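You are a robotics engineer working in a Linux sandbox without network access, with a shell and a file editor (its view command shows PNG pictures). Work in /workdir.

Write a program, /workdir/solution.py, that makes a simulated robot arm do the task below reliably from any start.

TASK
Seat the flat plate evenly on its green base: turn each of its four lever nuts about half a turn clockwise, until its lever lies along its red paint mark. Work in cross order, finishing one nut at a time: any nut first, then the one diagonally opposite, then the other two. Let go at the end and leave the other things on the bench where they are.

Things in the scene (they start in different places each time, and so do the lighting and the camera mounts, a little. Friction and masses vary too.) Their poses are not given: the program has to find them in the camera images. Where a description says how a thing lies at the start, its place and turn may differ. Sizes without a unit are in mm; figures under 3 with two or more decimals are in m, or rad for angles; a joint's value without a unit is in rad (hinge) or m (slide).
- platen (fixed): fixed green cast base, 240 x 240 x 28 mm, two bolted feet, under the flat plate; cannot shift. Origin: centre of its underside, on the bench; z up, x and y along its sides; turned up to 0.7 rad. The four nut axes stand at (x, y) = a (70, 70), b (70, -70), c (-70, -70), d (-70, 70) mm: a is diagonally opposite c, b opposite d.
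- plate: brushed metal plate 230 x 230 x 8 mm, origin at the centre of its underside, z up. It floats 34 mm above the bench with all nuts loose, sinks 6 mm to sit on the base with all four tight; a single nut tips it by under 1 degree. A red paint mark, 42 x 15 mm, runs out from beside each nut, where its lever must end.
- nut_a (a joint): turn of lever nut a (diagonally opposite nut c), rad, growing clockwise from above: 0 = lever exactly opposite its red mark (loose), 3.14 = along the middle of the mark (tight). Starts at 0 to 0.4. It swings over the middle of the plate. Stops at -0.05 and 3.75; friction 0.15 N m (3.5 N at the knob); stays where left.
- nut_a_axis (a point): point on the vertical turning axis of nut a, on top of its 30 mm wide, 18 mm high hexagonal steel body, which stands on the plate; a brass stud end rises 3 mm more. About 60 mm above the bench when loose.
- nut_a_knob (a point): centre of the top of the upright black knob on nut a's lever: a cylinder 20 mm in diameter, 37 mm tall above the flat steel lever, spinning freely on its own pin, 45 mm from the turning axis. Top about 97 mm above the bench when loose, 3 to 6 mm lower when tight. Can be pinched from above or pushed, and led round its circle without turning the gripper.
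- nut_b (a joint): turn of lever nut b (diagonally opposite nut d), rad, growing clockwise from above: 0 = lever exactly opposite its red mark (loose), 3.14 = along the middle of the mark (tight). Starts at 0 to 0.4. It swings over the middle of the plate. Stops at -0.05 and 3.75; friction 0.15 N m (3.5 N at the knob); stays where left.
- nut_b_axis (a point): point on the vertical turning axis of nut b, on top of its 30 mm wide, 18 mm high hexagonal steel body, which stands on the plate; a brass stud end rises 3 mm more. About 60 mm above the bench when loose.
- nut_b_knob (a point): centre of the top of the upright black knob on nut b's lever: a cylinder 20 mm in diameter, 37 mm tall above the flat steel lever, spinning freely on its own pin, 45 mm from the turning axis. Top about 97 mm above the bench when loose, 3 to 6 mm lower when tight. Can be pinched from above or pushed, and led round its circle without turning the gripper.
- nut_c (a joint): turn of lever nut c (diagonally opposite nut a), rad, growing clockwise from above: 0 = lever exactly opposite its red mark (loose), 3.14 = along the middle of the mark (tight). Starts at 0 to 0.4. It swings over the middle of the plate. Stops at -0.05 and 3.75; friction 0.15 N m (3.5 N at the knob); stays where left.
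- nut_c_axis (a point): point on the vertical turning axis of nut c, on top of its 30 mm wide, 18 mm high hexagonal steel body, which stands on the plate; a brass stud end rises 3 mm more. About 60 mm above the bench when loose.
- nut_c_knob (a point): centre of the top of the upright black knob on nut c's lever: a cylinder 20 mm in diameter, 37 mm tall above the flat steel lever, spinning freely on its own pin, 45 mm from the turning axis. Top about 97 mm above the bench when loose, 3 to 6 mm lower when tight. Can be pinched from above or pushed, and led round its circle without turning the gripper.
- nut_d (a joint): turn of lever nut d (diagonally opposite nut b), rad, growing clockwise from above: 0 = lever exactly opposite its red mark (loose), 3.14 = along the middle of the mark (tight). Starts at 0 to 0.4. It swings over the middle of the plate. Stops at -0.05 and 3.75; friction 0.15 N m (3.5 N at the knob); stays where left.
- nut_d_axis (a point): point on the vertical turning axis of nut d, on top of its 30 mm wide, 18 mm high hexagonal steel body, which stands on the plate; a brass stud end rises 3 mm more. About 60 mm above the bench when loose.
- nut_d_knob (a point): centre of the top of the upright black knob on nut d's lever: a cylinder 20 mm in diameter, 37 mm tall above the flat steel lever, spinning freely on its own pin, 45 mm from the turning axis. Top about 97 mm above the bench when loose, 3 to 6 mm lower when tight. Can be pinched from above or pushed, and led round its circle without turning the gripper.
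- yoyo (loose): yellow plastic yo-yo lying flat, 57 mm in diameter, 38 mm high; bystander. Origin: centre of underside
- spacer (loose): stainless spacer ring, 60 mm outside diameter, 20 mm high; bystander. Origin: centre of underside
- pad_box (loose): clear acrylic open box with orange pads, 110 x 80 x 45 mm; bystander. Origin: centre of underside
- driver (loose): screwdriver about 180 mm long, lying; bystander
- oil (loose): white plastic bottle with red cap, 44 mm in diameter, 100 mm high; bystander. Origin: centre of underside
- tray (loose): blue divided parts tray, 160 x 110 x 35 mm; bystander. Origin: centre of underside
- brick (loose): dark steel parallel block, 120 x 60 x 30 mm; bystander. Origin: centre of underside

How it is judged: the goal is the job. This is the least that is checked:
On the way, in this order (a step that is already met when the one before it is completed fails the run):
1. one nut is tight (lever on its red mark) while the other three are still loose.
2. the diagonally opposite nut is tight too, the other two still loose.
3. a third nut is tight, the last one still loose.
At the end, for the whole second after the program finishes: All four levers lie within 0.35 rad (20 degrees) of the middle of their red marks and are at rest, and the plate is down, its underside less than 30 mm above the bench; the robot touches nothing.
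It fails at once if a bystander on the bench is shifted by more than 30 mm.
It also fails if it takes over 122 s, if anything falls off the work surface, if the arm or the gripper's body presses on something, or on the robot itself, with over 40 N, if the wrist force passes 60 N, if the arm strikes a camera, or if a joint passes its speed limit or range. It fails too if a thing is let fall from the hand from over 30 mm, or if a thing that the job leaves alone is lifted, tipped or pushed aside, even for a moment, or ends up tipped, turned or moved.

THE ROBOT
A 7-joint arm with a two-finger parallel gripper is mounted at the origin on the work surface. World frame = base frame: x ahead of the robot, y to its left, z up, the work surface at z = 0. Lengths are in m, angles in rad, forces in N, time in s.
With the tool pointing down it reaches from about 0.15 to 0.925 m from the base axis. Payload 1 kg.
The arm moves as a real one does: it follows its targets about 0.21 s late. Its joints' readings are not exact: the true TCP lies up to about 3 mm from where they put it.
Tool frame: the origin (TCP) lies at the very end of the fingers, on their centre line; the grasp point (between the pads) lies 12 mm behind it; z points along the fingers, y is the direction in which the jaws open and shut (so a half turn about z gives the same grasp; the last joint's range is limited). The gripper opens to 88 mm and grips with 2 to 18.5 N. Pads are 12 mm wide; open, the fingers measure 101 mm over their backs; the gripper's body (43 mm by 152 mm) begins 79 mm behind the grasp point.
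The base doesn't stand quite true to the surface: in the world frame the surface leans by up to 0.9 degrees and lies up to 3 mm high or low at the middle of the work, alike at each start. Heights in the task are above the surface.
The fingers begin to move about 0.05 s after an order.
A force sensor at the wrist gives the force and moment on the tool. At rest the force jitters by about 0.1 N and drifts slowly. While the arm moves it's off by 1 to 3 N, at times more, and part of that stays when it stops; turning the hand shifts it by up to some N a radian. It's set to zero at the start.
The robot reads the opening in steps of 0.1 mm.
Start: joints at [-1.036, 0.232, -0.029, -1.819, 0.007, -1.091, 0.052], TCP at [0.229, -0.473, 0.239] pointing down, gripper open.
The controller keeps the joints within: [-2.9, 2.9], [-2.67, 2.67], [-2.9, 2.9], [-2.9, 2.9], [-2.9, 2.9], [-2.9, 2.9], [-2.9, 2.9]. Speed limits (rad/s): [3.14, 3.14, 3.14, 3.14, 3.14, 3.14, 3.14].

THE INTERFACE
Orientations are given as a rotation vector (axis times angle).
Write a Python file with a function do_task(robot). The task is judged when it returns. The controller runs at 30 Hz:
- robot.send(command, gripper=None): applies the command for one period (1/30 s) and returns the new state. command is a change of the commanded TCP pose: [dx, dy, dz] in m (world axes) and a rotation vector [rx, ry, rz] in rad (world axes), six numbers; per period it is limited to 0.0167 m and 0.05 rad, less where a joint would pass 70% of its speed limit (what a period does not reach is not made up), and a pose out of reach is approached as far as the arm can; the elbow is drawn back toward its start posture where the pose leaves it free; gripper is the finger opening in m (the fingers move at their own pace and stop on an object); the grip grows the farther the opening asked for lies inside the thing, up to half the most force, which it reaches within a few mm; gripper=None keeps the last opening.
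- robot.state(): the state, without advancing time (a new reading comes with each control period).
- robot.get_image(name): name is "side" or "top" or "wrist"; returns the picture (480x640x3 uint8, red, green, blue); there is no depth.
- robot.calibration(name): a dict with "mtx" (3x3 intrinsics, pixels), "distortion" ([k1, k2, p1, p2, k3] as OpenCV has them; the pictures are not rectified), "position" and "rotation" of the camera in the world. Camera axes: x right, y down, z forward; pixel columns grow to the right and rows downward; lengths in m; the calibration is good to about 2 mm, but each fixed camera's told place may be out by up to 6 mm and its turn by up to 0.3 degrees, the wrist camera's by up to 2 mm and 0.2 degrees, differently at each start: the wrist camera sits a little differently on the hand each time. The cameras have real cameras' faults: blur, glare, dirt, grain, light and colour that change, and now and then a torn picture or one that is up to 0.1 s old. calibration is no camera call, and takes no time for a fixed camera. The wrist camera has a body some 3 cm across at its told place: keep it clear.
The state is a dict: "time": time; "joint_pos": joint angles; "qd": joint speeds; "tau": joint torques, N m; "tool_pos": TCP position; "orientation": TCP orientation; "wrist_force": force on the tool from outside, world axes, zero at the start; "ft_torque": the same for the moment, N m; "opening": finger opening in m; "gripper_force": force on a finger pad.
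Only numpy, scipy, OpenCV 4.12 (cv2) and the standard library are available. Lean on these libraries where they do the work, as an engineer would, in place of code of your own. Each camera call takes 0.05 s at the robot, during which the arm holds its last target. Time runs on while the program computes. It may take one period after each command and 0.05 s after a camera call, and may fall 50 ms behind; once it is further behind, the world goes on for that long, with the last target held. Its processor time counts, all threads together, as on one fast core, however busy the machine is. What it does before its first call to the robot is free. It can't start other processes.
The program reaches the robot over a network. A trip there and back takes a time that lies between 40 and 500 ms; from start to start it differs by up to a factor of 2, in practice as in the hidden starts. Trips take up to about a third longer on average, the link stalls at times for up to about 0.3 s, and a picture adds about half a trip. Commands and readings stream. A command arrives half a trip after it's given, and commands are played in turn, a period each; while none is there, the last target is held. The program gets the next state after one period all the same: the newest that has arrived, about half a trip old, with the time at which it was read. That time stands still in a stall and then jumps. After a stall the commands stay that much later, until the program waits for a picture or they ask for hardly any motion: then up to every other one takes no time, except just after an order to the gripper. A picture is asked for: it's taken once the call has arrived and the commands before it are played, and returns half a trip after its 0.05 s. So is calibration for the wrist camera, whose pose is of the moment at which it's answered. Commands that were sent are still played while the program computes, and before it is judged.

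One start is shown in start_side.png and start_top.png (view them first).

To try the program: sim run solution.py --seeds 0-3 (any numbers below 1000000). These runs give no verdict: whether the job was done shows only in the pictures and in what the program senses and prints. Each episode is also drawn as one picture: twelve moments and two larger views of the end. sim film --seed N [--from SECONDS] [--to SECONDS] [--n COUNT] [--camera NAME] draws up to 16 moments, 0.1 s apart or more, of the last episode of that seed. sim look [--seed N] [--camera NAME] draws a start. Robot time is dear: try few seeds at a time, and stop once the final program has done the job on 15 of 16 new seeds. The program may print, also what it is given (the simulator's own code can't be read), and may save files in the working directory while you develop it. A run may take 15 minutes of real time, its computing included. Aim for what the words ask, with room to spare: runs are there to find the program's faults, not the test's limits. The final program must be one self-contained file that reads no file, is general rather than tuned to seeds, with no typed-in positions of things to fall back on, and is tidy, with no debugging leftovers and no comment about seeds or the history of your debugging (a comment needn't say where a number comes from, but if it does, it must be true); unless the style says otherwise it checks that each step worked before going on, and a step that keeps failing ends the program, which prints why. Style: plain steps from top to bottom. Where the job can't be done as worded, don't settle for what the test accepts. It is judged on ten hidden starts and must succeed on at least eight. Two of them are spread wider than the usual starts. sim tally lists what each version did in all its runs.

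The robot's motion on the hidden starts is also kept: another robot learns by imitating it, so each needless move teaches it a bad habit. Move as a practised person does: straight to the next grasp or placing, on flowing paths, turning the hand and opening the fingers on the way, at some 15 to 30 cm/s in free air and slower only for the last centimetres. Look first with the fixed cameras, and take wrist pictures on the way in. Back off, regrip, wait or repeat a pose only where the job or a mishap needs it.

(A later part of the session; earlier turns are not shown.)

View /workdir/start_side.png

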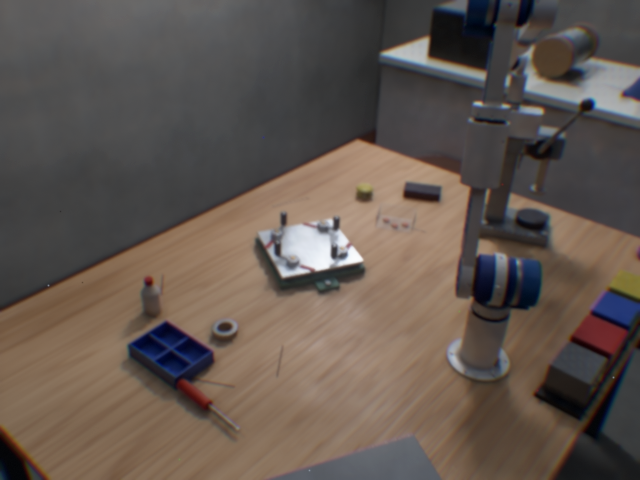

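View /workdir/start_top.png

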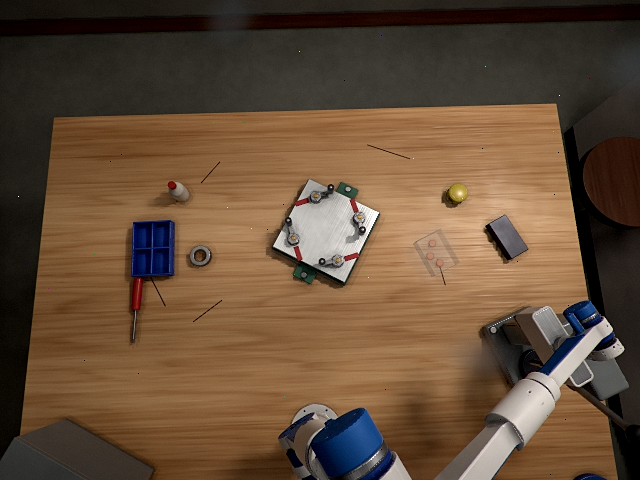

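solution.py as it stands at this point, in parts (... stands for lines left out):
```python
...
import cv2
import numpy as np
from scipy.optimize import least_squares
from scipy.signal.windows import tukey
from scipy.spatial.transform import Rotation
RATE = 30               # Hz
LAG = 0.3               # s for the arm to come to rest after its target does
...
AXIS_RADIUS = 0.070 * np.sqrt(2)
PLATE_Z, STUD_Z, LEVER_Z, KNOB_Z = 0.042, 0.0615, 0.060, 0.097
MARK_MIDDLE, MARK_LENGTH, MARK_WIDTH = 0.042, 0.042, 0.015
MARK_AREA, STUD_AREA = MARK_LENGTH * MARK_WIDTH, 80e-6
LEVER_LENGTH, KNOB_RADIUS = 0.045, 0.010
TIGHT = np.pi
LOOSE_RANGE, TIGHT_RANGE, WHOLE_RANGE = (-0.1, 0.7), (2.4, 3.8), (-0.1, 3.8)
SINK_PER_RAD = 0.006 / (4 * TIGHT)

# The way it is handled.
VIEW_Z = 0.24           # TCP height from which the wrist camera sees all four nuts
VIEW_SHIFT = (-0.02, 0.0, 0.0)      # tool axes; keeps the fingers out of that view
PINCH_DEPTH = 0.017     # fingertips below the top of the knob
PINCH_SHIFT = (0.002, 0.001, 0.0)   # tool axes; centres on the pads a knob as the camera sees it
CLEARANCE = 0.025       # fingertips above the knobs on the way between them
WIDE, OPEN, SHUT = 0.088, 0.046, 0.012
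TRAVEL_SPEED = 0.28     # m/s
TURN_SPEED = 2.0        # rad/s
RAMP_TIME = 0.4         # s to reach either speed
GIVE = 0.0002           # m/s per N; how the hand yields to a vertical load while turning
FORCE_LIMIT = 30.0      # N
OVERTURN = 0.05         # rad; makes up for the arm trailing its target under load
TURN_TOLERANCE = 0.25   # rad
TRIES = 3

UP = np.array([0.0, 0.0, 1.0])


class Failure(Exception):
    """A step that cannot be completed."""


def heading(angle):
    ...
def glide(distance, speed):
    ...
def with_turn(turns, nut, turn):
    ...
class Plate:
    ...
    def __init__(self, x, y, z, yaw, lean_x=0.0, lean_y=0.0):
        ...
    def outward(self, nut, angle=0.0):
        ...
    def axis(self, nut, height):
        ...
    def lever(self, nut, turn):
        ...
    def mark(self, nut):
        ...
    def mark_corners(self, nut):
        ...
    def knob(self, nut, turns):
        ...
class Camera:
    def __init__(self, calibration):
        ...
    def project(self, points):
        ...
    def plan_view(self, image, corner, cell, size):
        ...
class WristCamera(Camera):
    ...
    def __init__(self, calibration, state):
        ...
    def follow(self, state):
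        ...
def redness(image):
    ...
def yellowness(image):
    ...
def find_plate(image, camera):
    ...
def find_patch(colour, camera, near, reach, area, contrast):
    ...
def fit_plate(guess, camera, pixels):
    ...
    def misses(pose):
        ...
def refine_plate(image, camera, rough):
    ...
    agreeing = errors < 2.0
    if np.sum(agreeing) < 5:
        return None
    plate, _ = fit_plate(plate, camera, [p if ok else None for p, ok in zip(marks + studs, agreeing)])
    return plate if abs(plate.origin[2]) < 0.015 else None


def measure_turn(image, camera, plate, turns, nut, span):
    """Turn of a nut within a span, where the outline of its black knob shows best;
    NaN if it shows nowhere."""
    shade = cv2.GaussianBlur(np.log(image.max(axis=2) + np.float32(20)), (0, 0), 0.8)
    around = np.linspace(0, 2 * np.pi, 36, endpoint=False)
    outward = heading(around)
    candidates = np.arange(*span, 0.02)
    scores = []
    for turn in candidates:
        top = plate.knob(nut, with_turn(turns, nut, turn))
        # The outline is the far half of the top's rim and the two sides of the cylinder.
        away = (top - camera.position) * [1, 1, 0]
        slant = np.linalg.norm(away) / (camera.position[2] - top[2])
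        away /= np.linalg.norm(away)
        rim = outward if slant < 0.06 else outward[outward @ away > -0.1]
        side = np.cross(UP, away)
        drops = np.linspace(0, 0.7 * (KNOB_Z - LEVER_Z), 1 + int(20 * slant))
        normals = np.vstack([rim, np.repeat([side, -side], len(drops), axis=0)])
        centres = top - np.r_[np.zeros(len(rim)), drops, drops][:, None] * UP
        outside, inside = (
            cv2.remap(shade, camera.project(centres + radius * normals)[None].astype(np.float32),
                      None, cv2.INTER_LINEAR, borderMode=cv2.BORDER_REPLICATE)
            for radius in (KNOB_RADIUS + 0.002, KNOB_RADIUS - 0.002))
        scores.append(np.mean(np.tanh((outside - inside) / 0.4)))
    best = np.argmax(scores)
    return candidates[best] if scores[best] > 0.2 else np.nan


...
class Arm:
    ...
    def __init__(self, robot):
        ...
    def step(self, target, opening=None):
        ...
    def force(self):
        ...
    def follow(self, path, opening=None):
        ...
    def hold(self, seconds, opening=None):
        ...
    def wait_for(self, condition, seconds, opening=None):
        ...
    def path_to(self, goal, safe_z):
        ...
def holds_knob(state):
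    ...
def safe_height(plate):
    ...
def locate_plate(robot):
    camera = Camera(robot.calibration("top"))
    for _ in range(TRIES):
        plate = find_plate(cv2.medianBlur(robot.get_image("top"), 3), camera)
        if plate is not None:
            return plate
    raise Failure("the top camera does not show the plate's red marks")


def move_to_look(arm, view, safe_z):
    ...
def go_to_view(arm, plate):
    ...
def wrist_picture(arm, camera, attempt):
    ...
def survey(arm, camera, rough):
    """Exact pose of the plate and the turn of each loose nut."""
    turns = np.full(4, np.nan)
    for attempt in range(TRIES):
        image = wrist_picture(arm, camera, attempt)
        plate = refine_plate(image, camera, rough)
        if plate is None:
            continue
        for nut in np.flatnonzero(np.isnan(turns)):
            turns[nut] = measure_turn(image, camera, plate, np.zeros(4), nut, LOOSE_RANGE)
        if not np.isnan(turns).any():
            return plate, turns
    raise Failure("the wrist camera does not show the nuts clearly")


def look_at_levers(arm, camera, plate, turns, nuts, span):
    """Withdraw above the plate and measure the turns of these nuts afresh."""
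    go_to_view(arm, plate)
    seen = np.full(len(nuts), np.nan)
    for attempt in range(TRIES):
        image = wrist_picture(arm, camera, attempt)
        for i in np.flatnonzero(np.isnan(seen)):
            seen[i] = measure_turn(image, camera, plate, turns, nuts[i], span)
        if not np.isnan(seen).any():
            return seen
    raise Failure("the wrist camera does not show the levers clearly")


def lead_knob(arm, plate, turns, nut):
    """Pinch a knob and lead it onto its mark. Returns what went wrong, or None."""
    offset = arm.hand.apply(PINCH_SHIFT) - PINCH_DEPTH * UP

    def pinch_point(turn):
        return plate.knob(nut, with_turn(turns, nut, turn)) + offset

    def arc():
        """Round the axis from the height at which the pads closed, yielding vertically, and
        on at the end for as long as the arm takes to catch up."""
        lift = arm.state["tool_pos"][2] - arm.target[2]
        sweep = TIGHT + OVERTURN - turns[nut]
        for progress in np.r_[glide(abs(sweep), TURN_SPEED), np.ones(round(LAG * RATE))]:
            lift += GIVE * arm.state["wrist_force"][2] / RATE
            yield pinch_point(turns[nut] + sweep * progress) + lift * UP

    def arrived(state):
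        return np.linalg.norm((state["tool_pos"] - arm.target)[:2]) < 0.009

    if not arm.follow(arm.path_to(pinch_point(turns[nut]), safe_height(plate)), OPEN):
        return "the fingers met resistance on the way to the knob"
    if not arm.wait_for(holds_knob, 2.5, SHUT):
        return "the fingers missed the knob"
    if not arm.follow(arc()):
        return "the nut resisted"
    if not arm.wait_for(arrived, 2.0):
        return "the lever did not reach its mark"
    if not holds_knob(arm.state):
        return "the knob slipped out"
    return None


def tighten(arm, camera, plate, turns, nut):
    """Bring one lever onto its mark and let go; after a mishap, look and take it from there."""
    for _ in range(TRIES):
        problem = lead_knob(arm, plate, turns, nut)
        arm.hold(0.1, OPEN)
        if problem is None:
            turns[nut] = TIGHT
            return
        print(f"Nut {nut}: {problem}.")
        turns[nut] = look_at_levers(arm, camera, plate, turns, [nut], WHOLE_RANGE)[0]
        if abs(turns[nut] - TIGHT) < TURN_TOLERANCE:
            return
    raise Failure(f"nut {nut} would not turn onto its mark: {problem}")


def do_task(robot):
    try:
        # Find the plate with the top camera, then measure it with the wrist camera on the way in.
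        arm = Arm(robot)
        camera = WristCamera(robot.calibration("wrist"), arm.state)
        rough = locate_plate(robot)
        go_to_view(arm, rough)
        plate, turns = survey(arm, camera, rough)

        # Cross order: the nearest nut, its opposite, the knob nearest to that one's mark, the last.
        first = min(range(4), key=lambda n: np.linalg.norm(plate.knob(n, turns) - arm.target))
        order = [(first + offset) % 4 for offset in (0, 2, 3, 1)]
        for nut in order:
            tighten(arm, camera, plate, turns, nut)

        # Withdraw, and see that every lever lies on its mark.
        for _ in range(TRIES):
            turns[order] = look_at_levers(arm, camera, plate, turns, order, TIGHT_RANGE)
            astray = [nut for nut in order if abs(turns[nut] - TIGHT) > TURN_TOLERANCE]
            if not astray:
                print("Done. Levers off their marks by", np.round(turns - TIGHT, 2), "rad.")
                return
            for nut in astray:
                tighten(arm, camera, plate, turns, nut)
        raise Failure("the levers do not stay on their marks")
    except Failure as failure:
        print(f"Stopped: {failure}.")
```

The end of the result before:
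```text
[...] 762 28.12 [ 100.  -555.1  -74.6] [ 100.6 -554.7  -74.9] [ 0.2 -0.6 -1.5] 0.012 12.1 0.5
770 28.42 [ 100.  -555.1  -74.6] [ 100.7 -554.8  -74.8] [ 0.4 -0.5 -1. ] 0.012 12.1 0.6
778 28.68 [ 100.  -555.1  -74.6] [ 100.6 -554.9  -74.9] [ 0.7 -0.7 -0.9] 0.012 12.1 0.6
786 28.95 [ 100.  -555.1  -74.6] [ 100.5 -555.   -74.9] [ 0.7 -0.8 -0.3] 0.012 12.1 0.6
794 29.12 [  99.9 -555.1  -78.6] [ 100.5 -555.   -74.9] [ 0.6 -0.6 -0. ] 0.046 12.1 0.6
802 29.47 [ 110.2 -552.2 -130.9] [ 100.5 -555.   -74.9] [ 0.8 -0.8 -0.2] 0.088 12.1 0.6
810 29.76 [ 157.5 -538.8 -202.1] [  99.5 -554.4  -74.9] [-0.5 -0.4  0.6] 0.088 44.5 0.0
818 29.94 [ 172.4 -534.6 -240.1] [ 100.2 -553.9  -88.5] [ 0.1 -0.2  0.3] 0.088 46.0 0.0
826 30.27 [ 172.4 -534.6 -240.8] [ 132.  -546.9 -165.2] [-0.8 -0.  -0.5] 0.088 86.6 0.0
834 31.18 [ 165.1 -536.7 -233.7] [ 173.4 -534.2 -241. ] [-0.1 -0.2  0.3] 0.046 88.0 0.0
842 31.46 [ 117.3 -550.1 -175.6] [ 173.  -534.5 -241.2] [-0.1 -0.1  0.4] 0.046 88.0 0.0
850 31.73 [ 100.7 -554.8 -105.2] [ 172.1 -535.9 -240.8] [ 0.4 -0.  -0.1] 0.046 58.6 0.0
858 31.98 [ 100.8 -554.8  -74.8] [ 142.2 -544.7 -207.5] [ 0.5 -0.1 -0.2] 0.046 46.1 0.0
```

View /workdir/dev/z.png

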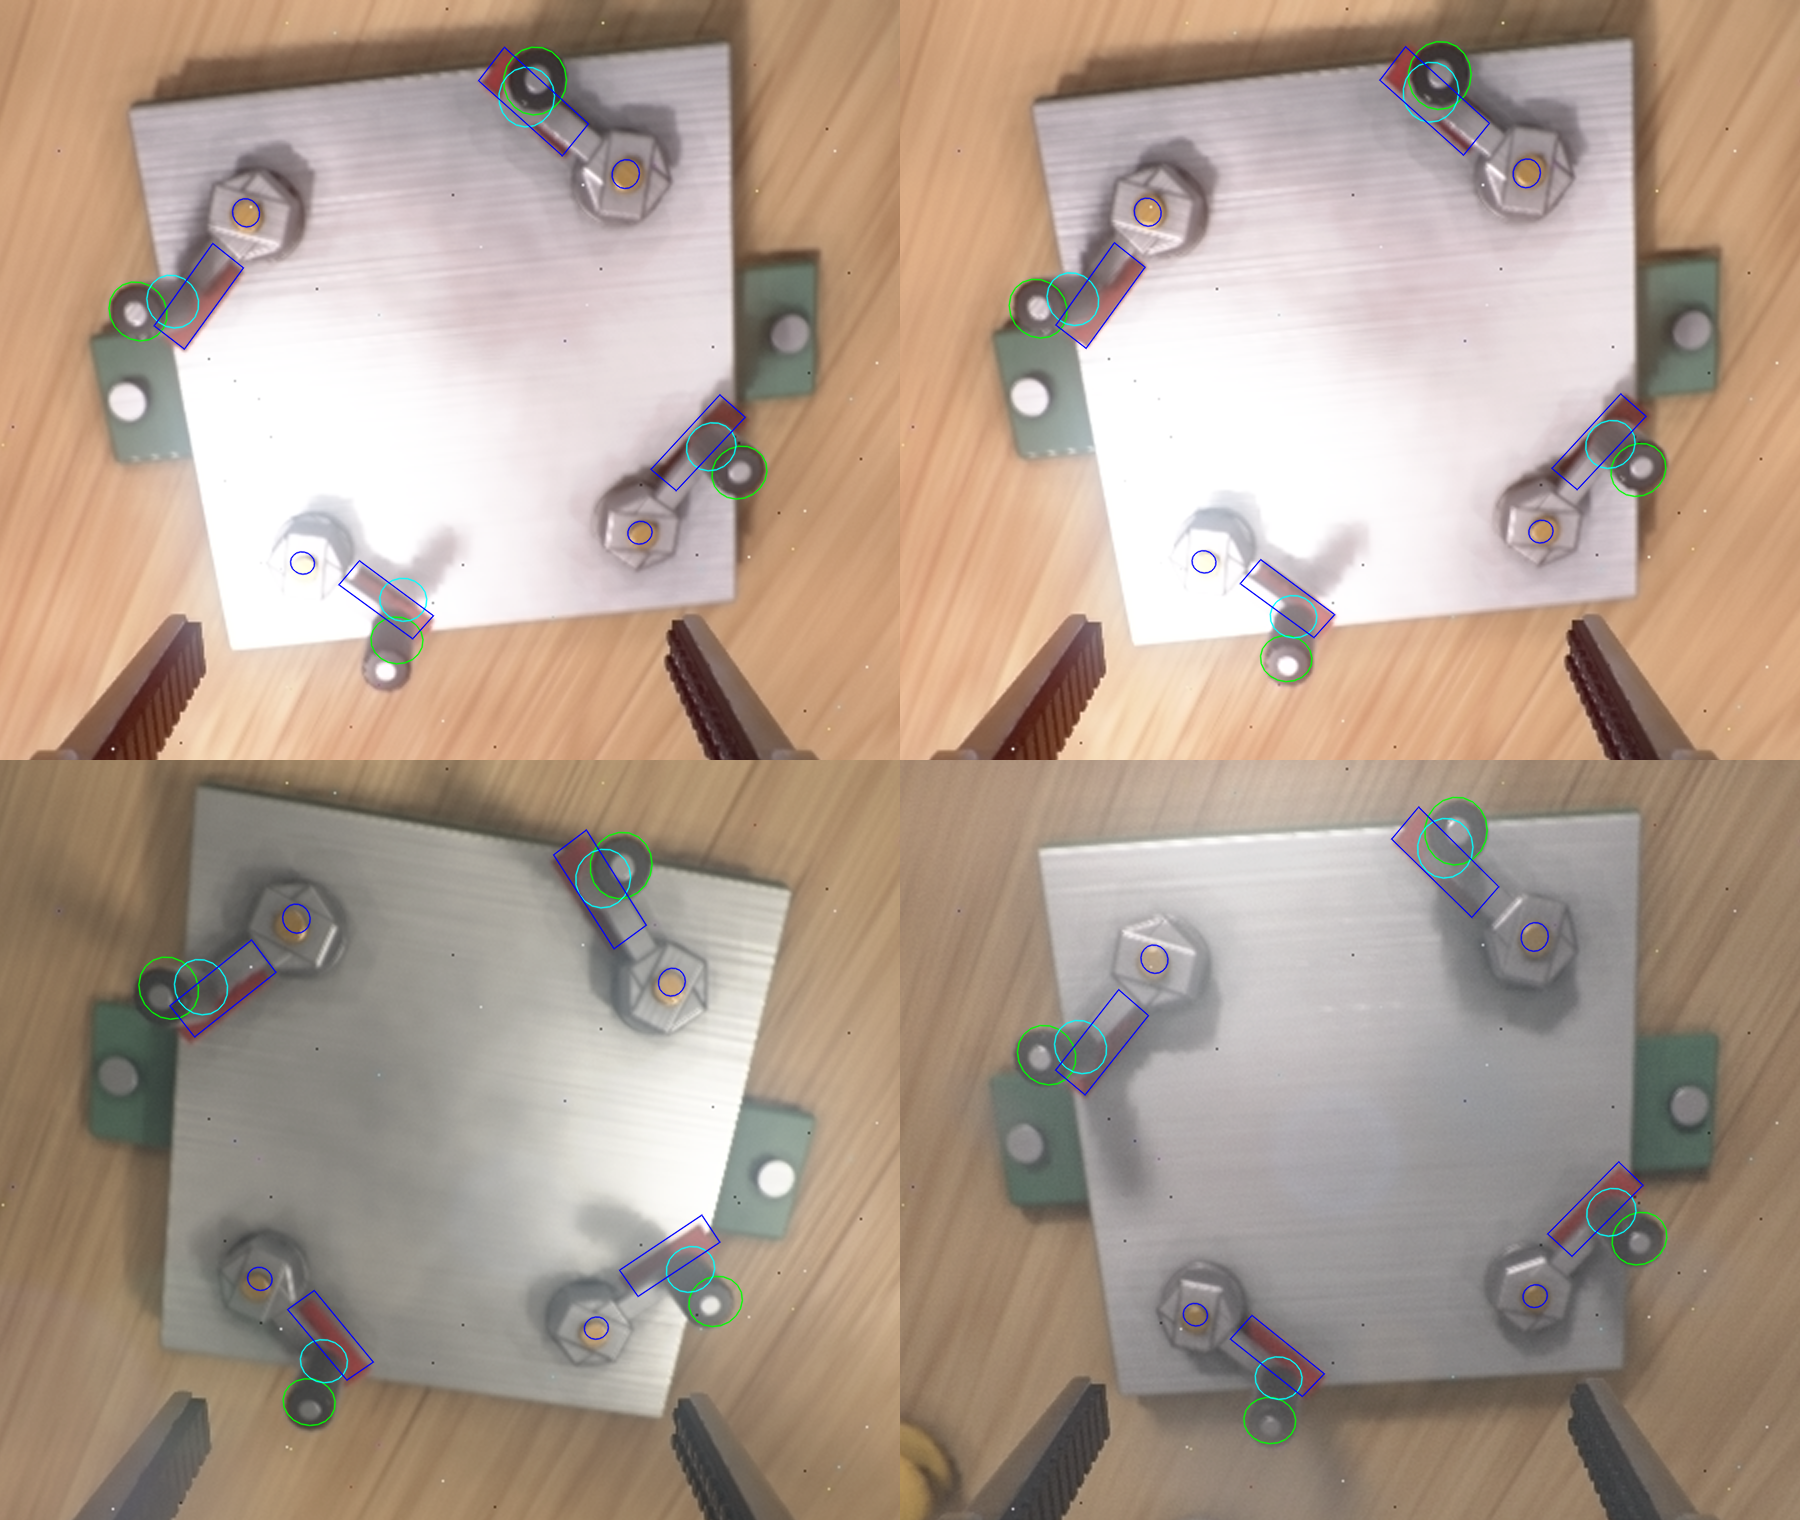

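```bash
cd /workdir/dev; cat > t8.py <<'E'
import sys; sys.path.insert(0,'..')
from solution import *
import pickle,glob
def mt(image, camera, plate, turns, nut, span, slack, band, soft, mode, dl):
    shade = cv2.GaussianBlur(np.log(image.max(axis=2) + np.float32(20)), (0, 0), 0.8)
    outward = heading(np.linspace(0, 2 * np.pi, 36, endpoint=False))
    candidates = np.arange(*span, 0.02); scores = []
    for turn in candidates:
        top = plate.knob(nut, with_turn(turns, nut, turn))
        away = (top - camera.position) * [1, 1, 0]
        slant = np.linalg.norm(away) / (camera.position[2] - top[2])
        away /= np.linalg.norm(away)
        rim = outward if slant < 0.06 else outward[outward @ away > -0.1]
        side = np.cross(UP, away)
        drops = np.linspace(0, dl * (KNOB_Z - LEVER_Z), 1 + int(20 * slant))
        normals = np.vstack([rim, np.repeat([side, -side], len(drops), axis=0)])
        centres = top - np.r_[np.zeros(len(rim)), drops, drops][:, None] * UP
        centres = centres + np.outer(slack, plate.lever(nut,turn))[:,None]
        outside, inside = (
            cv2.remap(shade, camera.project(centres + radius * normals).reshape(len(slack),-1,2).astype(np.float32),
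                      None, cv2.INTER_LINEAR, borderMode=cv2.BORDER_REPLICATE)
            for radius in band)
        e=np.tanh((outside - inside) / soft)
        scores.append(e.mean(1).max() if mode==0 else (e.mean(1)-.5*e.std(1)).max())
    scores=np.array(scores); b=np.argmax(scores)
    return candidates[b],scores[b],np.max(scores[abs(candidates-candidates[b])>.16])
D=[]
for f in sorted(glob.glob('run_*.pkl')):
    log,shots,cal=pickle.load(open(f,'rb'))
    cam=WristCamera(*cal['wrist']); rough=find_plate(cv2.medianBlur(shots[0][1],3),Camera(cal['top'][0]))
    cam.follow(shots[1][2]); im=cv2.medianBlur(shots[1][1],3); p=refine_plate(im,cam,rough); D.append((im,cam,p,0))
    for i in ([2,3,4,5] if '5395' in f else [-1]):
        cam=WristCamera(*cal['wrist']); cam.follow(shots[i][2]); D.append((cv2.medianBlur(shots[i][1],3),cam,p,np.pi))
ref=None
for a in [([0],(.012,.008),.4,0,.7),([-.002,0,.002],(.012,.008),.4,0,.7),([-.003,-.0015,0,.0015,.003],(.0115,.0075),.3,0,.7),([-.003,-.0015,0,.0015,.003],(.0115,.0075),.2,0,.7),([-.003,-.0015,0,.0015,.003],(.0115,.0075),.2,1,.7),([-.003,-.0015,0,.0015,.003],(.012,.007),.2,0,.7),([-.003,-.0015,0,.0015,.003],(.011,.008),.2,0,.7),([-.003,-.0015,0,.0015,.003],(.0115,.0075),.2,0,.95)]:
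    R=np.array([[mt(im,c,p,np.full(4,t),n,TIGHT_RANGE if t else LOOSE_RANGE,*a) for n in range(4)] for im,c,p,t in D])
    ref=R if ref is None else ref
    m=(R[...,1]-R[...,2]).ravel(); d=abs(R[...,0]-ref[...,0]).ravel()
    print(a,'\n  minscore',np.sort(R[...,1].ravel())[:4].round(2),'margin',np.sort(m)[:6].round(2),np.median(m).round(2),'dev',np.sort(d)[-6:].round(2),'s24',R[3:7,0,0].round(2))
E
python3 t8.py
```

```text
([0], (0.012, 0.008), 0.4, 0, 0.7) 
  minscore [0.26 0.3  0.31 0.31] margin [0.   0.01 0.04 0.05 0.09 0.09] 0.41 dev [0. 0. 0. 0. 0. 0.] s24 [2.86 2.84 3.08 3.08]
([-0.002, 0, 0.002], (0.012, 0.008), 0.4, 0, 0.7) 
  minscore [0.31 0.33 0.44 0.45] margin [0.13 0.13 0.15 0.17 0.17 0.17] 0.36 dev [0.02 0.02 0.02 0.04 0.24 0.26] s24 [3.12 3.08 3.1  3.1 ]
([-0.003, -0.0015, 0, 0.0015, 0.003], (0.0115, 0.0075), 0.3, 0, 0.7) 
  minscore [0.41 0.47 0.53 0.56] margin [0.09 0.1  0.12 0.12 0.12 0.12] 0.39 dev [0.04 0.04 0.04 0.04 0.26 0.28] s24 [3.14 3.1  3.1  3.1 ]
([-0.003, -0.0015, 0, 0.0015, 0.003], (0.0115, 0.0075), 0.2, 0, 0.7) 
  minscore [0.53 0.62 0.64 0.7 ] margin [0.09 0.1  0.13 0.13 0.13 0.14] 0.39 dev [0.04 0.04 0.04 0.06 0.26 0.28] s24 [3.14 3.1  3.12 3.1 ]
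([-0.003, -0.0015, 0, 0.0015, 0.003], (0.0115, 0.0075), 0.2, 1, 0.7) 
  minscore [0.39 0.41 0.52 0.53] margin [0.07 0.13 0.17 0.2  0.21 0.22] 0.48 dev [0.04 0.04 0.06 0.06 0.26 0.3 ] s24 [3.16 3.1  3.12 3.1 ]
([-0.003, -0.0015, 0, 0.0015, 0.003], (0.012, 0.007), 0.2, 0, 0.7) 
  minscore [0.55 0.6  0.68 0.72] margin [0.04 0.07 0.08 0.08 0.08 0.09] 0.35 dev [0.04 0.04 0.06 0.06 0.26 0.28] s24 [3.14 3.1  3.12 3.1 ]
([-0.003, -0.0015, 0, 0.0015, 0.003], (0.011, 0.008), 0.2, 0, 0.7) 
  minscore [0.51 0.56 0.62 0.64] margin [0.14 0.14 0.18 0.18 0.18 0.19] 0.41 dev [0.04 0.04 0.04 0.04 0.26 0.3 ] s24 [3.16 3.1  3.1  3.1 ]
([-0.003, -0.0015, 0, 0.0015, 0.003], (0.0115, 0.0075), 0.2, 0, 0.95) 
  minscore [0.53 0.62 0.65 0.67] margin [0.13 0.14 0.15 0.15 0.16 0.17] 0.38 dev [0.04 0.04 0.04 0.04 0.26 0.3 ] s24 [3.16 3.1  3.12 3.1 ]
```

```bash
cd /workdir; python3 - <<'E'
s=open('solution.py').read()
def rep(a,b):
    global s
    assert s.count(a)==1,a
    s=s.replace(a,b)
def between(a,b,new):
    global s
    i=s.index(a); j=s.index(b,i) if b else len(s)
    s=s[:i]+new+s[j:]
between("def measure_turn","# ------",'''def knob_outline(top, camera):
    """Where a knob shows its outline to the camera (the far half of its rim and its two sides),
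    as points on its axis and outward directions."""
    away = (top - camera.position) * [1, 1, 0]
    slant = np.linalg.norm(away) / (camera.position[2] - top[2])
    away /= np.linalg.norm(away)
    rim = heading(np.linspace(0, 2 * np.pi, 36, endpoint=False))
    if slant > 0.06:
        rim = rim[rim @ away > -0.1]
    side = np.cross(UP, away)
    drops = np.linspace(0, 0.85 * (KNOB_Z - LEVER_Z), 1 + int(20 * slant))
    centres = top - np.outer(np.r_[np.zeros(len(rim)), drops, drops], UP)
    return centres, np.vstack([rim, np.repeat([side, -side], len(drops), axis=0)])


def measure_turn(image, camera, plate, turns, nut, span):
    """Turn of a nut within a span, where the outline of its black knob shows best;
    NaN if it shows nowhere."""
    shade = cv2.GaussianBlur(np.log(image.max(axis=2) + np.float32(20)), (0, 0), 0.8)

    def shade_at(points):
        pixels = camera.project(points).reshape(len(points), -1, 2).astype(np.float32)
        return cv2.remap(shade, pixels, None, cv2.INTER_LINEAR, borderMode=cv2.BORDER_REPLICATE)

    slack = np.linspace(-0.003, 0.003, 5)   # along the lever, for error in the camera's pose
    candidates = np.arange(*span, 0.02)
    scores = []
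    for turn in candidates:
        centres, outward = knob_outline(plate.knob(nut, with_turn(turns, nut, turn)), camera)
        centres = centres + np.outer(slack, plate.lever(nut, turn))[:, None]
        edge = (shade_at(centres + (KNOB_RADIUS + 0.001) * outward)
                - shade_at(centres + (KNOB_RADIUS - 0.002) * outward))
        scores.append(np.tanh(edge / 0.2).mean(axis=1).max())
    return candidates[np.argmax(scores)] if max(scores) > 0.35 else np.nan


''')
rep('''    if not arm.wait_for(holds_knob, 2.5, SHUT):
''','''    arm.wait_for(lambda state: holds_knob(state) or state["opening"] < SHUT + 0.002, 2.5, SHUT)
    if not holds_knob(arm.state):
''')
between("# The way it is handled.","UP = ",'''# The way it is handled.
VIEW_Z = 0.24                       # TCP height from which the wrist camera sees all four nuts
VIEW_SHIFT = (-0.02, 0.0, 0.0)      # tool axes; keeps the fingers out of that view
PINCH_SHIFT = (0.002, 0.001, 0.0)   # tool axes; offsets the wrist camera's bias
PINCH_DEPTH = 0.017                 # fingertips below the top of the knob
CLEARANCE = 0.025                   # fingertips above the knobs on the way between them
WIDE, OPEN, SHUT = 0.088, 0.046, 0.012
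TRAVEL_SPEED = 0.28                 # m/s
TURN_SPEED = 2.0                    # rad/s
RAMP_TIME = 0.4                     # s to reach either speed
GIVE = 0.0002                       # m/s per N of vertical load while turning
FORCE_LIMIT = 30.0                  # N
OVERTURN = 0.05                     # rad; makes up for the arm falling short under load
TURN_TOLERANCE = 0.25               # rad
TRIES = 3

''')
rep('''            for nut in astray:
                tighten(arm, camera, plate, turns, nut)
        raise Failure("the levers do not stay on their marks")
''','''            if attempt == TRIES - 1:
                raise Failure("the levers do not stay on their marks")
            for nut in astray:
                tighten(arm, camera, plate, turns, nut)
''')
rep('''        for _ in range(TRIES):
            turns[order]''','''        for attempt in range(TRIES):
            turns[order]''')
open('solution.py','w').write(s)
E
cat solution.py; sim run solution.py --seeds 100-107
```

```text
"""Seat the plate: turn its four lever nuts onto their red marks, in cross order.

The top camera finds the plate by its marks, a wrist picture on the way in gives the nut axes
and lever angles, and each knob is then pinched and led round its circle.
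"""
import cv2
import numpy as np
from scipy.optimize import least_squares
from scipy.signal.windows import tukey
from scipy.spatial.transform import Rotation

RATE = 30               # Hz
LAG = 0.3               # s for the arm to come to rest after its target does

# The fixture, in m; heights are above the bench with the nuts loose.
AXIS_RADIUS = 0.070 * np.sqrt(2)
PLATE_Z, STUD_Z, LEVER_Z, KNOB_Z = 0.042, 0.0615, 0.060, 0.097
MARK_MIDDLE, MARK_LENGTH, MARK_WIDTH = 0.042, 0.042, 0.015
MARK_AREA, STUD_AREA = MARK_LENGTH * MARK_WIDTH, 80e-6
LEVER_LENGTH, KNOB_RADIUS = 0.045, 0.010
TIGHT = np.pi
LOOSE_RANGE, TIGHT_RANGE, WHOLE_RANGE = (-0.1, 0.7), (2.4, 3.8), (-0.1, 3.8)
SINK_PER_RAD = 0.006 / (4 * TIGHT)

# The way it is handled.
VIEW_Z = 0.24                       # TCP height from which the wrist camera sees all four nuts
VIEW_SHIFT = (-0.02, 0.0, 0.0)      # tool axes; keeps the fingers out of that view
PINCH_SHIFT = (0.002, 0.001, 0.0)   # tool axes; offsets the wrist camera's bias
PINCH_DEPTH = 0.017                 # fingertips below the top of the knob
CLEARANCE = 0.025                   # fingertips above the knobs on the way between them
WIDE, OPEN, SHUT = 0.088, 0.046, 0.012
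TRAVEL_SPEED = 0.28                 # m/s
TURN_SPEED = 2.0                    # rad/s
RAMP_TIME = 0.4                     # s to reach either speed
GIVE = 0.0002                       # m/s per N of vertical load while turning
FORCE_LIMIT = 30.0                  # N
OVERTURN = 0.05                     # rad; makes up for the arm falling short under load
TURN_TOLERANCE = 0.25               # rad
TRIES = 3

UP = np.array([0.0, 0.0, 1.0])


class Failure(Exception):
    """A step that cannot be completed."""


def heading(angle):
    """Horizontal unit vector(s) at the given angle(s)."""
    return np.stack([np.cos(angle), np.sin(angle), np.zeros_like(angle)], axis=-1)


def glide(distance, speed):
    """Progress from 0 to 1, one value per period: speed up smoothly, cruise, slow down."""
    periods = int(np.ceil(RATE * (distance / speed + RAMP_TIME)))
    speeds = tukey(periods + 2, min(2 * RAMP_TIME * RATE / periods, 1))[1:-1]
    return np.cumsum(speeds) / speeds.sum()


def with_turn(turns, nut, turn):
    """The four turns, with that of one nut replaced."""
    return np.where(np.arange(4) == nut, turn, turns)


# ---------------------------------------------------------------- geometry

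class Plate:
    """Pose of the fixture. Nuts are numbered 0 to 3 anticlockwise, so k and k + 2 are opposite."""

    def __init__(self, x, y, z, yaw, lean_x=0.0, lean_y=0.0):
        self.pose = np.array([x, y, z, yaw, lean_x, lean_y])
        self.origin = self.pose[:3]
        self.axes = (Rotation.from_rotvec([lean_x, lean_y, 0])
                     * Rotation.from_rotvec([0, 0, yaw])).as_matrix()

    def outward(self, nut, angle=0.0):
        """Direction from the centre to a nut, turned anticlockwise by an angle."""
        return self.axes @ heading(np.pi / 4 + nut * np.pi / 2 + angle)

    def axis(self, nut, height):
        return self.origin + AXIS_RADIUS * self.outward(nut) + height * self.axes[:, 2]

    def lever(self, nut, turn):
        """Direction of the lever at a clockwise turn from its loose position."""
        return self.outward(nut, -np.pi / 2 - turn)

    def mark(self, nut):
        return self.axis(nut, PLATE_Z) + MARK_MIDDLE * self.lever(nut, TIGHT)

    def mark_corners(self, nut):
        along = self.lever(nut, TIGHT) * MARK_LENGTH / 2
        across = self.outward(nut) * MARK_WIDTH / 2
        return self.mark(nut) + np.array([along + across, along - across,
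                                          -along - across, -along + across])

    def knob(self, nut, turns):
        """Top of a knob. Each nut's turn lowers the plate's centre and tips it toward that nut."""
        top = self.axis(nut, KNOB_Z) + LEVER_LENGTH * self.lever(nut, turns[nut])
        toward = np.array([(top - self.origin) @ self.outward(n) for n in range(4)])
        return top - SINK_PER_RAD * (turns @ (1 + toward / AXIS_RADIUS)) * UP


class Camera:
    def __init__(self, calibration):
        self.mtx = np.array(calibration["mtx"], float)
        self.distortion = np.array(calibration["distortion"], float)
        self.position = np.array(calibration["position"], float)
        self.rotation = Rotation.from_rotvec(calibration["rotation"])

    def project(self, points):
        local = self.rotation.inv().apply(np.reshape(points, (-1, 3)) - self.position)
        zero = np.zeros(3)
        return cv2.projectPoints(local, zero, zero, self.mtx, self.distortion)[0].reshape(-1, 2)

    def plan_view(self, image, corner, cell, size):
        """The image laid onto the level plane through corner; columns run along x, rows along y."""
        to_plane = np.column_stack([[cell, 0, 0], [0, cell, 0], corner - self.position])
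        to_camera = self.rotation.inv().as_matrix() @ to_plane
        maps = cv2.initUndistortRectifyMap(self.mtx, self.distortion, np.linalg.inv(to_camera),
                                           np.eye(3), size, cv2.CV_32FC1)
        return cv2.remap(image, *maps, cv2.INTER_LINEAR)


class WristCamera(Camera):
    """A camera that keeps its place on the hand."""

    def __init__(self, calibration, state):
        super().__init__(calibration)
        to_hand = Rotation.from_rotvec(state["orientation"]).inv()
        self.mount_position = to_hand.apply(self.position - state["tool_pos"])
        self.mount_rotation = to_hand * self.rotation

    def follow(self, state):
        hand = Rotation.from_rotvec(state["orientation"])
        self.position = state["tool_pos"] + hand.apply(self.mount_position)
        self.rotation = hand * self.mount_rotation


# ---------------------------------------------------------------- vision

def redness(image):
    r, g, b = cv2.split(image.astype(np.float32))
    return np.clip((r - g - np.abs(g - b)) / (r + g + b + 30), 0, 0.25)


def yellowness(image):
    r, g, b = cv2.split(image.astype(np.float32))
    return np.clip(np.minimum(r, g) - b, 0, None)


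def find_plate(image, camera):
    """Rough pose of the plate, from the pinwheel of its red marks; None if it is not seen."""
    cell, half = 0.003, 50
    corner = np.array([0.05, -0.66, PLATE_Z])
    red = camera.plan_view(redness(image), corner, cell, (320, 440))
    # A speck in every window keeps the normalised match defined where nothing is red.
    red[::2 * half, ::2 * half] = 0.25
    best_score, best = 0.5, None
    for yaw in np.radians(np.arange(-45, 45, 3)):
        template = np.zeros((2 * half + 1, 2 * half + 1), np.float32)
        for nut in range(4):
            corners = Plate(0, 0, 0, yaw).mark_corners(nut)[:, :2] / cell + half
            cv2.fillConvexPoly(template, np.round(corners * 16).astype(np.int32), 1, shift=4)
        _, score, _, place = cv2.minMaxLoc(cv2.matchTemplate(red, template, cv2.TM_CCOEFF_NORMED))
        if score > best_score:
            x, y = corner[:2] + (np.array(place) + half) * cell
            best_score, best = score, Plate(x, y, 0.0, yaw)
    return best


def find_patch(colour, camera, near, reach, area, contrast):
    """Pixel at the centre of the coloured patch of about this area near a point; None if there
    is none, or if it is washed out."""
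    cell = 0.0005
    half = int(reach / cell)
    corner = near - [half * cell, half * cell, 0]
    view = camera.plan_view(colour, corner, cell, (2 * half + 1, 2 * half + 1))
    view = cv2.GaussianBlur(view, (0, 0), 1.5)
    cells = area / cell ** 2
    ground, peak = np.percentile(view, [50, 100 * (1 - 0.5 * cells / view.size)])
    mask = (view > (ground + peak) / 2).astype(np.uint8)
    count, _, stats, centres = cv2.connectedComponentsWithStats(mask)
    if count < 2 or peak - ground < contrast:
        return None
    largest = 1 + np.argmax(stats[1:, cv2.CC_STAT_AREA])
    if not 0.6 < stats[largest, cv2.CC_STAT_AREA] / cells < 1.6:
        return None
    return camera.project(corner + np.append(centres[largest] * cell, 0))[0]


def fit_plate(guess, camera, pixels):
    """The plate that best explains the pixels of four marks and four studs (None where unseen),
    and by how many pixels it misses each."""
    seen = [i for i, pixel in enumerate(pixels) if pixel is not None]
    targets = np.array([pixels[i] for i in seen])

    def misses(pose):
        plate = Plate(*pose)
        points = [plate.mark(n) for n in range(4)] + [plate.axis(n, STUD_Z) for n in range(4)]
        lean = 0.3 * np.degrees(pose[4:])   # the bench is nearly level
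        return np.r_[(camera.project(points)[seen] - targets).ravel(), lean]

    fit = least_squares(misses, guess.pose, loss="soft_l1", f_scale=0.7,
                        x_scale=[1, 1, 1, 10, 10, 10], max_nfev=40)
    errors = np.full(len(pixels), np.inf)
    errors[seen] = np.linalg.norm(fit.fun[:-2].reshape(-1, 2), axis=1)
    return Plate(*fit.x), errors


def refine_plate(image, camera, rough):
    """Exact pose of the plate from its marks and brass studs; None if they do not agree."""
    red, yellow = redness(image), yellowness(image)
    marks = [find_patch(red, camera, rough.mark(n), reach=0.045, area=MARK_AREA, contrast=0.05)
             for n in range(4)]
    if sum(mark is not None for mark in marks) < 2:
        return None
    plate, _ = fit_plate(rough, camera, marks)
    studs = [find_patch(yellow, camera, plate.axis(n, STUD_Z), reach=0.014, area=STUD_AREA,
                        contrast=10) for n in range(4)]
    plate, errors = fit_plate(plate, camera, marks + studs)
    agreeing = errors < 2.0
    if np.sum(agreeing) < 5:
        return None
    plate, _ = fit_plate(plate, camera, [p if ok else None for p, ok in zip(marks + studs, agreeing)])
    return plate if abs(plate.origin[2]) < 0.015 else None


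def knob_outline(top, camera):
    """Where a knob shows its outline to the camera (the far half of its rim and its two sides),
    as points on its axis and outward directions."""
    away = (top - camera.position) * [1, 1, 0]
    slant = np.linalg.norm(away) / (camera.position[2] - top[2])
    away /= np.linalg.norm(away)
    rim = heading(np.linspace(0, 2 * np.pi, 36, endpoint=False))
    if slant > 0.06:
        rim = rim[rim @ away > -0.1]
    side = np.cross(UP, away)
    drops = np.linspace(0, 0.85 * (KNOB_Z - LEVER_Z), 1 + int(20 * slant))
    centres = top - np.outer(np.r_[np.zeros(len(rim)), drops, drops], UP)
    return centres, np.vstack([rim, np.repeat([side, -side], len(drops), axis=0)])


def measure_turn(image, camera, plate, turns, nut, span):
    """Turn of a nut within a span, where the outline of its black knob shows best;
    NaN if it shows nowhere."""
    shade = cv2.GaussianBlur(np.log(image.max(axis=2) + np.float32(20)), (0, 0), 0.8)

    def shade_at(points):
        pixels = camera.project(points).reshape(len(points), -1, 2).astype(np.float32)
        return cv2.remap(shade, pixels, None, cv2.INTER_LINEAR, borderMode=cv2.BORDER_REPLICATE)

    slack = np.linspace(-0.003, 0.003, 5)   # along the lever, for error in the camera's pose
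    candidates = np.arange(*span, 0.02)
    scores = []
    for turn in candidates:
        centres, outward = knob_outline(plate.knob(nut, with_turn(turns, nut, turn)), camera)
        centres = centres + np.outer(slack, plate.lever(nut, turn))[:, None]
        edge = (shade_at(centres + (KNOB_RADIUS + 0.001) * outward)
                - shade_at(centres + (KNOB_RADIUS - 0.002) * outward))
        scores.append(np.tanh(edge / 0.2).mean(axis=1).max())
    return candidates[np.argmax(scores)] if max(scores) > 0.35 else np.nan


# ---------------------------------------------------------------- motion

class Arm:
    """Moves the TCP along smooth paths; the hand keeps pointing down as it does at the start."""

    def __init__(self, robot):
        self.robot = robot
        self.state = robot.state()
        self.target = np.array(self.state["tool_pos"])
        self.hand = Rotation.from_rotvec(self.state["orientation"])

    def step(self, target, opening=None):
        self.state = self.robot.send(np.r_[target - self.target, 0, 0, 0], gripper=opening)
        self.target = target

    def force(self):
        return np.linalg.norm(self.state["wrist_force"])

    def follow(self, path, opening=None):
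        """Play a path, one point per period; False if it was given up because of resistance."""
        limit = max(FORCE_LIMIT, self.force() + 10)
        for point in path:
            self.step(point, opening)
            if self.force() > limit:
                return False
        return True

    def hold(self, seconds, opening=None):
        for _ in range(round(seconds * RATE)):
            self.step(self.target, opening)

    def wait_for(self, condition, seconds, opening=None):
        for _ in range(round(seconds * RATE)):
            self.step(self.target, opening)
            if condition(self.state):
                return True
        return False

    def path_to(self, goal, safe_z):
        """One flowing path: up to safe_z if below it, across, and down onto the goal."""
        top = max(self.target[2], safe_z, goal[2])
        moves = [(top - self.target[2]) * UP, (goal - self.target) * [1, 1, 0], (goal[2] - top) * UP]
        rise, cross, fall = (glide(np.linalg.norm(move), TRAVEL_SPEED) for move in moves)
        # The three overlap, but the hand all but stops crossing while below the knobs' tops.
        clear_z = safe_z - 0.8 * CLEARANCE
        rising_low = np.sum(self.target[2] + rise * moves[0][2] < clear_z)
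        falling_high = np.sum(top + fall * moves[2][2] >= clear_z)
        cross_start = max(rising_low - 2, 0)
        starts = [0, cross_start, max(cross_start + len(cross) - 2 - falling_high, 0)]
        periods = np.arange(max(s + len(p) for s, p in zip(starts, (rise, cross, fall))))
        return self.target + sum(
            np.outer(np.interp(periods, start + np.arange(len(progress)), progress, left=0), move)
            for start, progress, move in zip(starts, (rise, cross, fall), moves))


def holds_knob(state):
    return state["gripper_force"] > 3 and abs(state["opening"] - 2 * KNOB_RADIUS) < 0.003


def safe_height(plate):
    return plate.origin[2] + KNOB_Z + CLEARANCE


# ---------------------------------------------------------------- steps

def locate_plate(robot):
    camera = Camera(robot.calibration("top"))
    for _ in range(TRIES):
        plate = find_plate(cv2.medianBlur(robot.get_image("top"), 3), camera)
        if plate is not None:
            return plate
    raise Failure("the top camera does not show the plate's red marks")


def move_to_look(arm, view, safe_z):
    """Go to a viewpoint; once clear of the knobs, open the fingers wide, out of the picture."""
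    path = arm.path_to(view, safe_z)
    low = path[:, 2] < safe_z
    if not (arm.follow(path[low]) and arm.follow(path[~low], WIDE)):
        raise Failure("the hand met an obstacle on its way over the plate")
    arm.hold(LAG)


def go_to_view(arm, plate):
    view = plate.origin + arm.hand.apply(VIEW_SHIFT) + VIEW_Z * UP
    move_to_look(arm, view, safe_height(plate))


def wrist_picture(arm, camera, attempt):
    """Take a picture; on later attempts from a little aside, to see past glare or dirt."""
    if attempt:
        move_to_look(arm, arm.target + 0.035 * (heading(2.0 * attempt) + UP), 0.0)
    image = arm.robot.get_image("wrist")
    camera.follow(arm.robot.state())
    return cv2.medianBlur(image, 3)


def survey(arm, camera, rough):
    """Exact pose of the plate and the turn of each loose nut."""
    turns = np.full(4, np.nan)
    for attempt in range(TRIES):
        image = wrist_picture(arm, camera, attempt)
        plate = refine_plate(image, camera, rough)
        if plate is None:
            continue
        for nut in np.flatnonzero(np.isnan(turns)):
            turns[nut] = measure_turn(image, camera, plate, np.zeros(4), nut, LOOSE_RANGE)
        if not np.isnan(turns).any():
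            return plate, turns
    raise Failure("the wrist camera does not show the nuts clearly")


def look_at_levers(arm, camera, plate, turns, nuts, span):
    """Withdraw above the plate and measure the turns of these nuts afresh."""
    go_to_view(arm, plate)
    seen = np.full(len(nuts), np.nan)
    for attempt in range(TRIES):
        image = wrist_picture(arm, camera, attempt)
        for i in np.flatnonzero(np.isnan(seen)):
            seen[i] = measure_turn(image, camera, plate, turns, nuts[i], span)
        if not np.isnan(seen).any():
            return seen
    raise Failure("the wrist camera does not show the levers clearly")


def lead_knob(arm, plate, turns, nut):
    """Pinch a knob and lead it onto its mark. Returns what went wrong, or None."""
    offset = arm.hand.apply(PINCH_SHIFT) - PINCH_DEPTH * UP

    def pinch_point(turn):
        return plate.knob(nut, with_turn(turns, nut, turn)) + offset

    def arc():
        """Round the axis from the height at which the pads closed, yielding vertically, and
        on at the end for as long as the arm takes to catch up."""
        lift = arm.state["tool_pos"][2] - arm.target[2]
        sweep = TIGHT + OVERTURN - turns[nut]
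        for progress in np.r_[glide(abs(sweep), TURN_SPEED), np.ones(round(LAG * RATE))]:
            lift += GIVE * arm.state["wrist_force"][2] / RATE
            yield pinch_point(turns[nut] + sweep * progress) + lift * UP

    def arrived(state):
        return np.linalg.norm((state["tool_pos"] - arm.target)[:2]) < 0.009

    if not arm.follow(arm.path_to(pinch_point(turns[nut]), safe_height(plate)), OPEN):
        return "the fingers met resistance on the way to the knob"
    arm.wait_for(lambda state: holds_knob(state) or state["opening"] < SHUT + 0.002, 2.5, SHUT)
    if not holds_knob(arm.state):
        return "the fingers missed the knob"
    if not arm.follow(arc()):
        return "the nut resisted"
    if not arm.wait_for(arrived, 2.0):
        return "the lever did not reach its mark"
    if not holds_knob(arm.state):
        return "the knob slipped out"
    return None


def tighten(arm, camera, plate, turns, nut):
    """Bring one lever onto its mark and let go; after a mishap, look and take it from there."""
    for _ in range(TRIES):
        problem = lead_knob(arm, plate, turns, nut)
        arm.hold(0.1, OPEN)
        if problem is None:
            turns[nut] = TIGHT
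            return
        print(f"Nut {nut}: {problem}.")
        turns[nut] = look_at_levers(arm, camera, plate, turns, [nut], WHOLE_RANGE)[0]
        if abs(turns[nut] - TIGHT) < TURN_TOLERANCE:
            return
    raise Failure(f"nut {nut} would not turn onto its mark: {problem}")


def do_task(robot):
    try:
        # Find the plate with the top camera, then measure it with the wrist camera on the way in.
        arm = Arm(robot)
        camera = WristCamera(robot.calibration("wrist"), arm.state)
        rough = locate_plate(robot)
        go_to_view(arm, rough)
        plate, turns = survey(arm, camera, rough)

        # Cross order: the nearest nut, its opposite, the knob nearest to that one's mark, the last.
        first = min(range(4), key=lambda n: np.linalg.norm(plate.knob(n, turns) - arm.target))
        order = [(first + offset) % 4 for offset in (0, 2, 3, 1)]
        for nut in order:
            tighten(arm, camera, plate, turns, nut)

        # Withdraw, and see that every lever lies on its mark.
        for attempt in range(TRIES):
            turns[order] = look_at_levers(arm, camera, plate, turns, order, TIGHT_RANGE)
            astray = [nut for nut in order if abs(turns[nut] - TIGHT) > TURN_TOLERANCE]
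            if not astray:
                print("Done. Levers off their marks by", np.round(turns - TIGHT, 2), "rad.")
                return
            if attempt == TRIES - 1:
                raise Failure("the levers do not stay on their marks")
            for nut in astray:
                tighten(arm, camera, plate, turns, nut)
    except Failure as failure:
        print(f"Stopped: {failure}.")
seed 100: ran (26.73 s, 0.23 s of it while the program computed)
  peaks (forces smoothed over 0.04 s; joint_speed as a share of its limit): {'wrist_N': 6.52, 'joint_speed': 0.21}
  printed:
    Done. Levers off their marks by [0.06 0.08 0.02 0.02] rad.
seed 101: ran (24.67 s, 0.23 s of it while the program computed)
  peaks (forces smoothed over 0.04 s; joint_speed as a share of its limit): {'wrist_N': 6.48, 'joint_speed': 0.2}
  printed:
    Done. Levers off their marks by [ 0.1   0.06 -0.    0.04] rad.
seed 102: ran (26.74 s, 0.23 s of it while the program computed)
  peaks (forces smoothed over 0.04 s; joint_speed as a share of its limit): {'wrist_N': 7.39, 'joint_speed': 0.19}
  printed:
    Done. Levers off their marks by [0.08 0.02 0.02 0.06] rad.
seed 103: ran (27.75 s, 0.23 s of it while the program computed)
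  peaks (forces smoothed over 0.04 s; joint_speed as a share of its limit): {'wrist_N': 5.59, 'joint_speed': 0.21}
  printed:
    Done. Levers off their marks by [0.14 0.06 0.02 0.04] rad.
seed 104: ran (26.92 s, 0.22 s of it while the program computed)
  peaks (forces smoothed over 0.04 s; joint_speed as a share of its limit): {'wrist_N': 6.29, 'joint_speed': 0.21}
  printed:
    Done. Levers off their marks by [0.06 0.02 0.02 0.04] rad.
seed 105: ran (27.76 s, 0.21 s of it while the program computed)
  peaks (forces smoothed over 0.04 s; joint_speed as a share of its limit): {'wrist_N': 7.85, 'joint_speed': 0.2}
  printed:
    Done. Levers off their marks by [-0.    0.06  0.06 -0.16] rad.
seed 106: ran (28.27 s, 0.29 s of it while the program computed)
  peaks (forces smoothed over 0.04 s; joint_speed as a share of its limit): {'wrist_N': 7.18, 'joint_speed': 0.19}
  printed:
    Nut 1: the fingers missed the knob.
    Done. Levers off their marks by [ 0.06 -0.    0.02  0.04] rad.
seed 107: ran (27.51 s, 0.23 s of it while the program computed)
  peaks (forces smoothed over 0.04 s; joint_speed as a share of its limit): {'wrist_N': 5.99, 'joint_speed': 0.2}
  printed:
    Done. Levers off their marks by [ 0.1   0.04 -0.    0.04] rad.
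seed 100 drawn, picture: /workdir/pics/film_30_100.png
seed 101 drawn, picture: /workdir/pics/film_30_101.png
seed 102 drawn, picture: /workdir/pics/film_30_102.png
seed 103 drawn, picture: /workdir/pics/film_30_103.png
seed 104 drawn, picture: /workdir/pics/film_30_104.png
seed 105 drawn, picture: /workdir/pics/film_30_105.png
seed 106 drawn, picture: /workdir/pics/film_30_106.png
seed 107 drawn, picture: /workdir/pics/film_30_107.png
8 run
```

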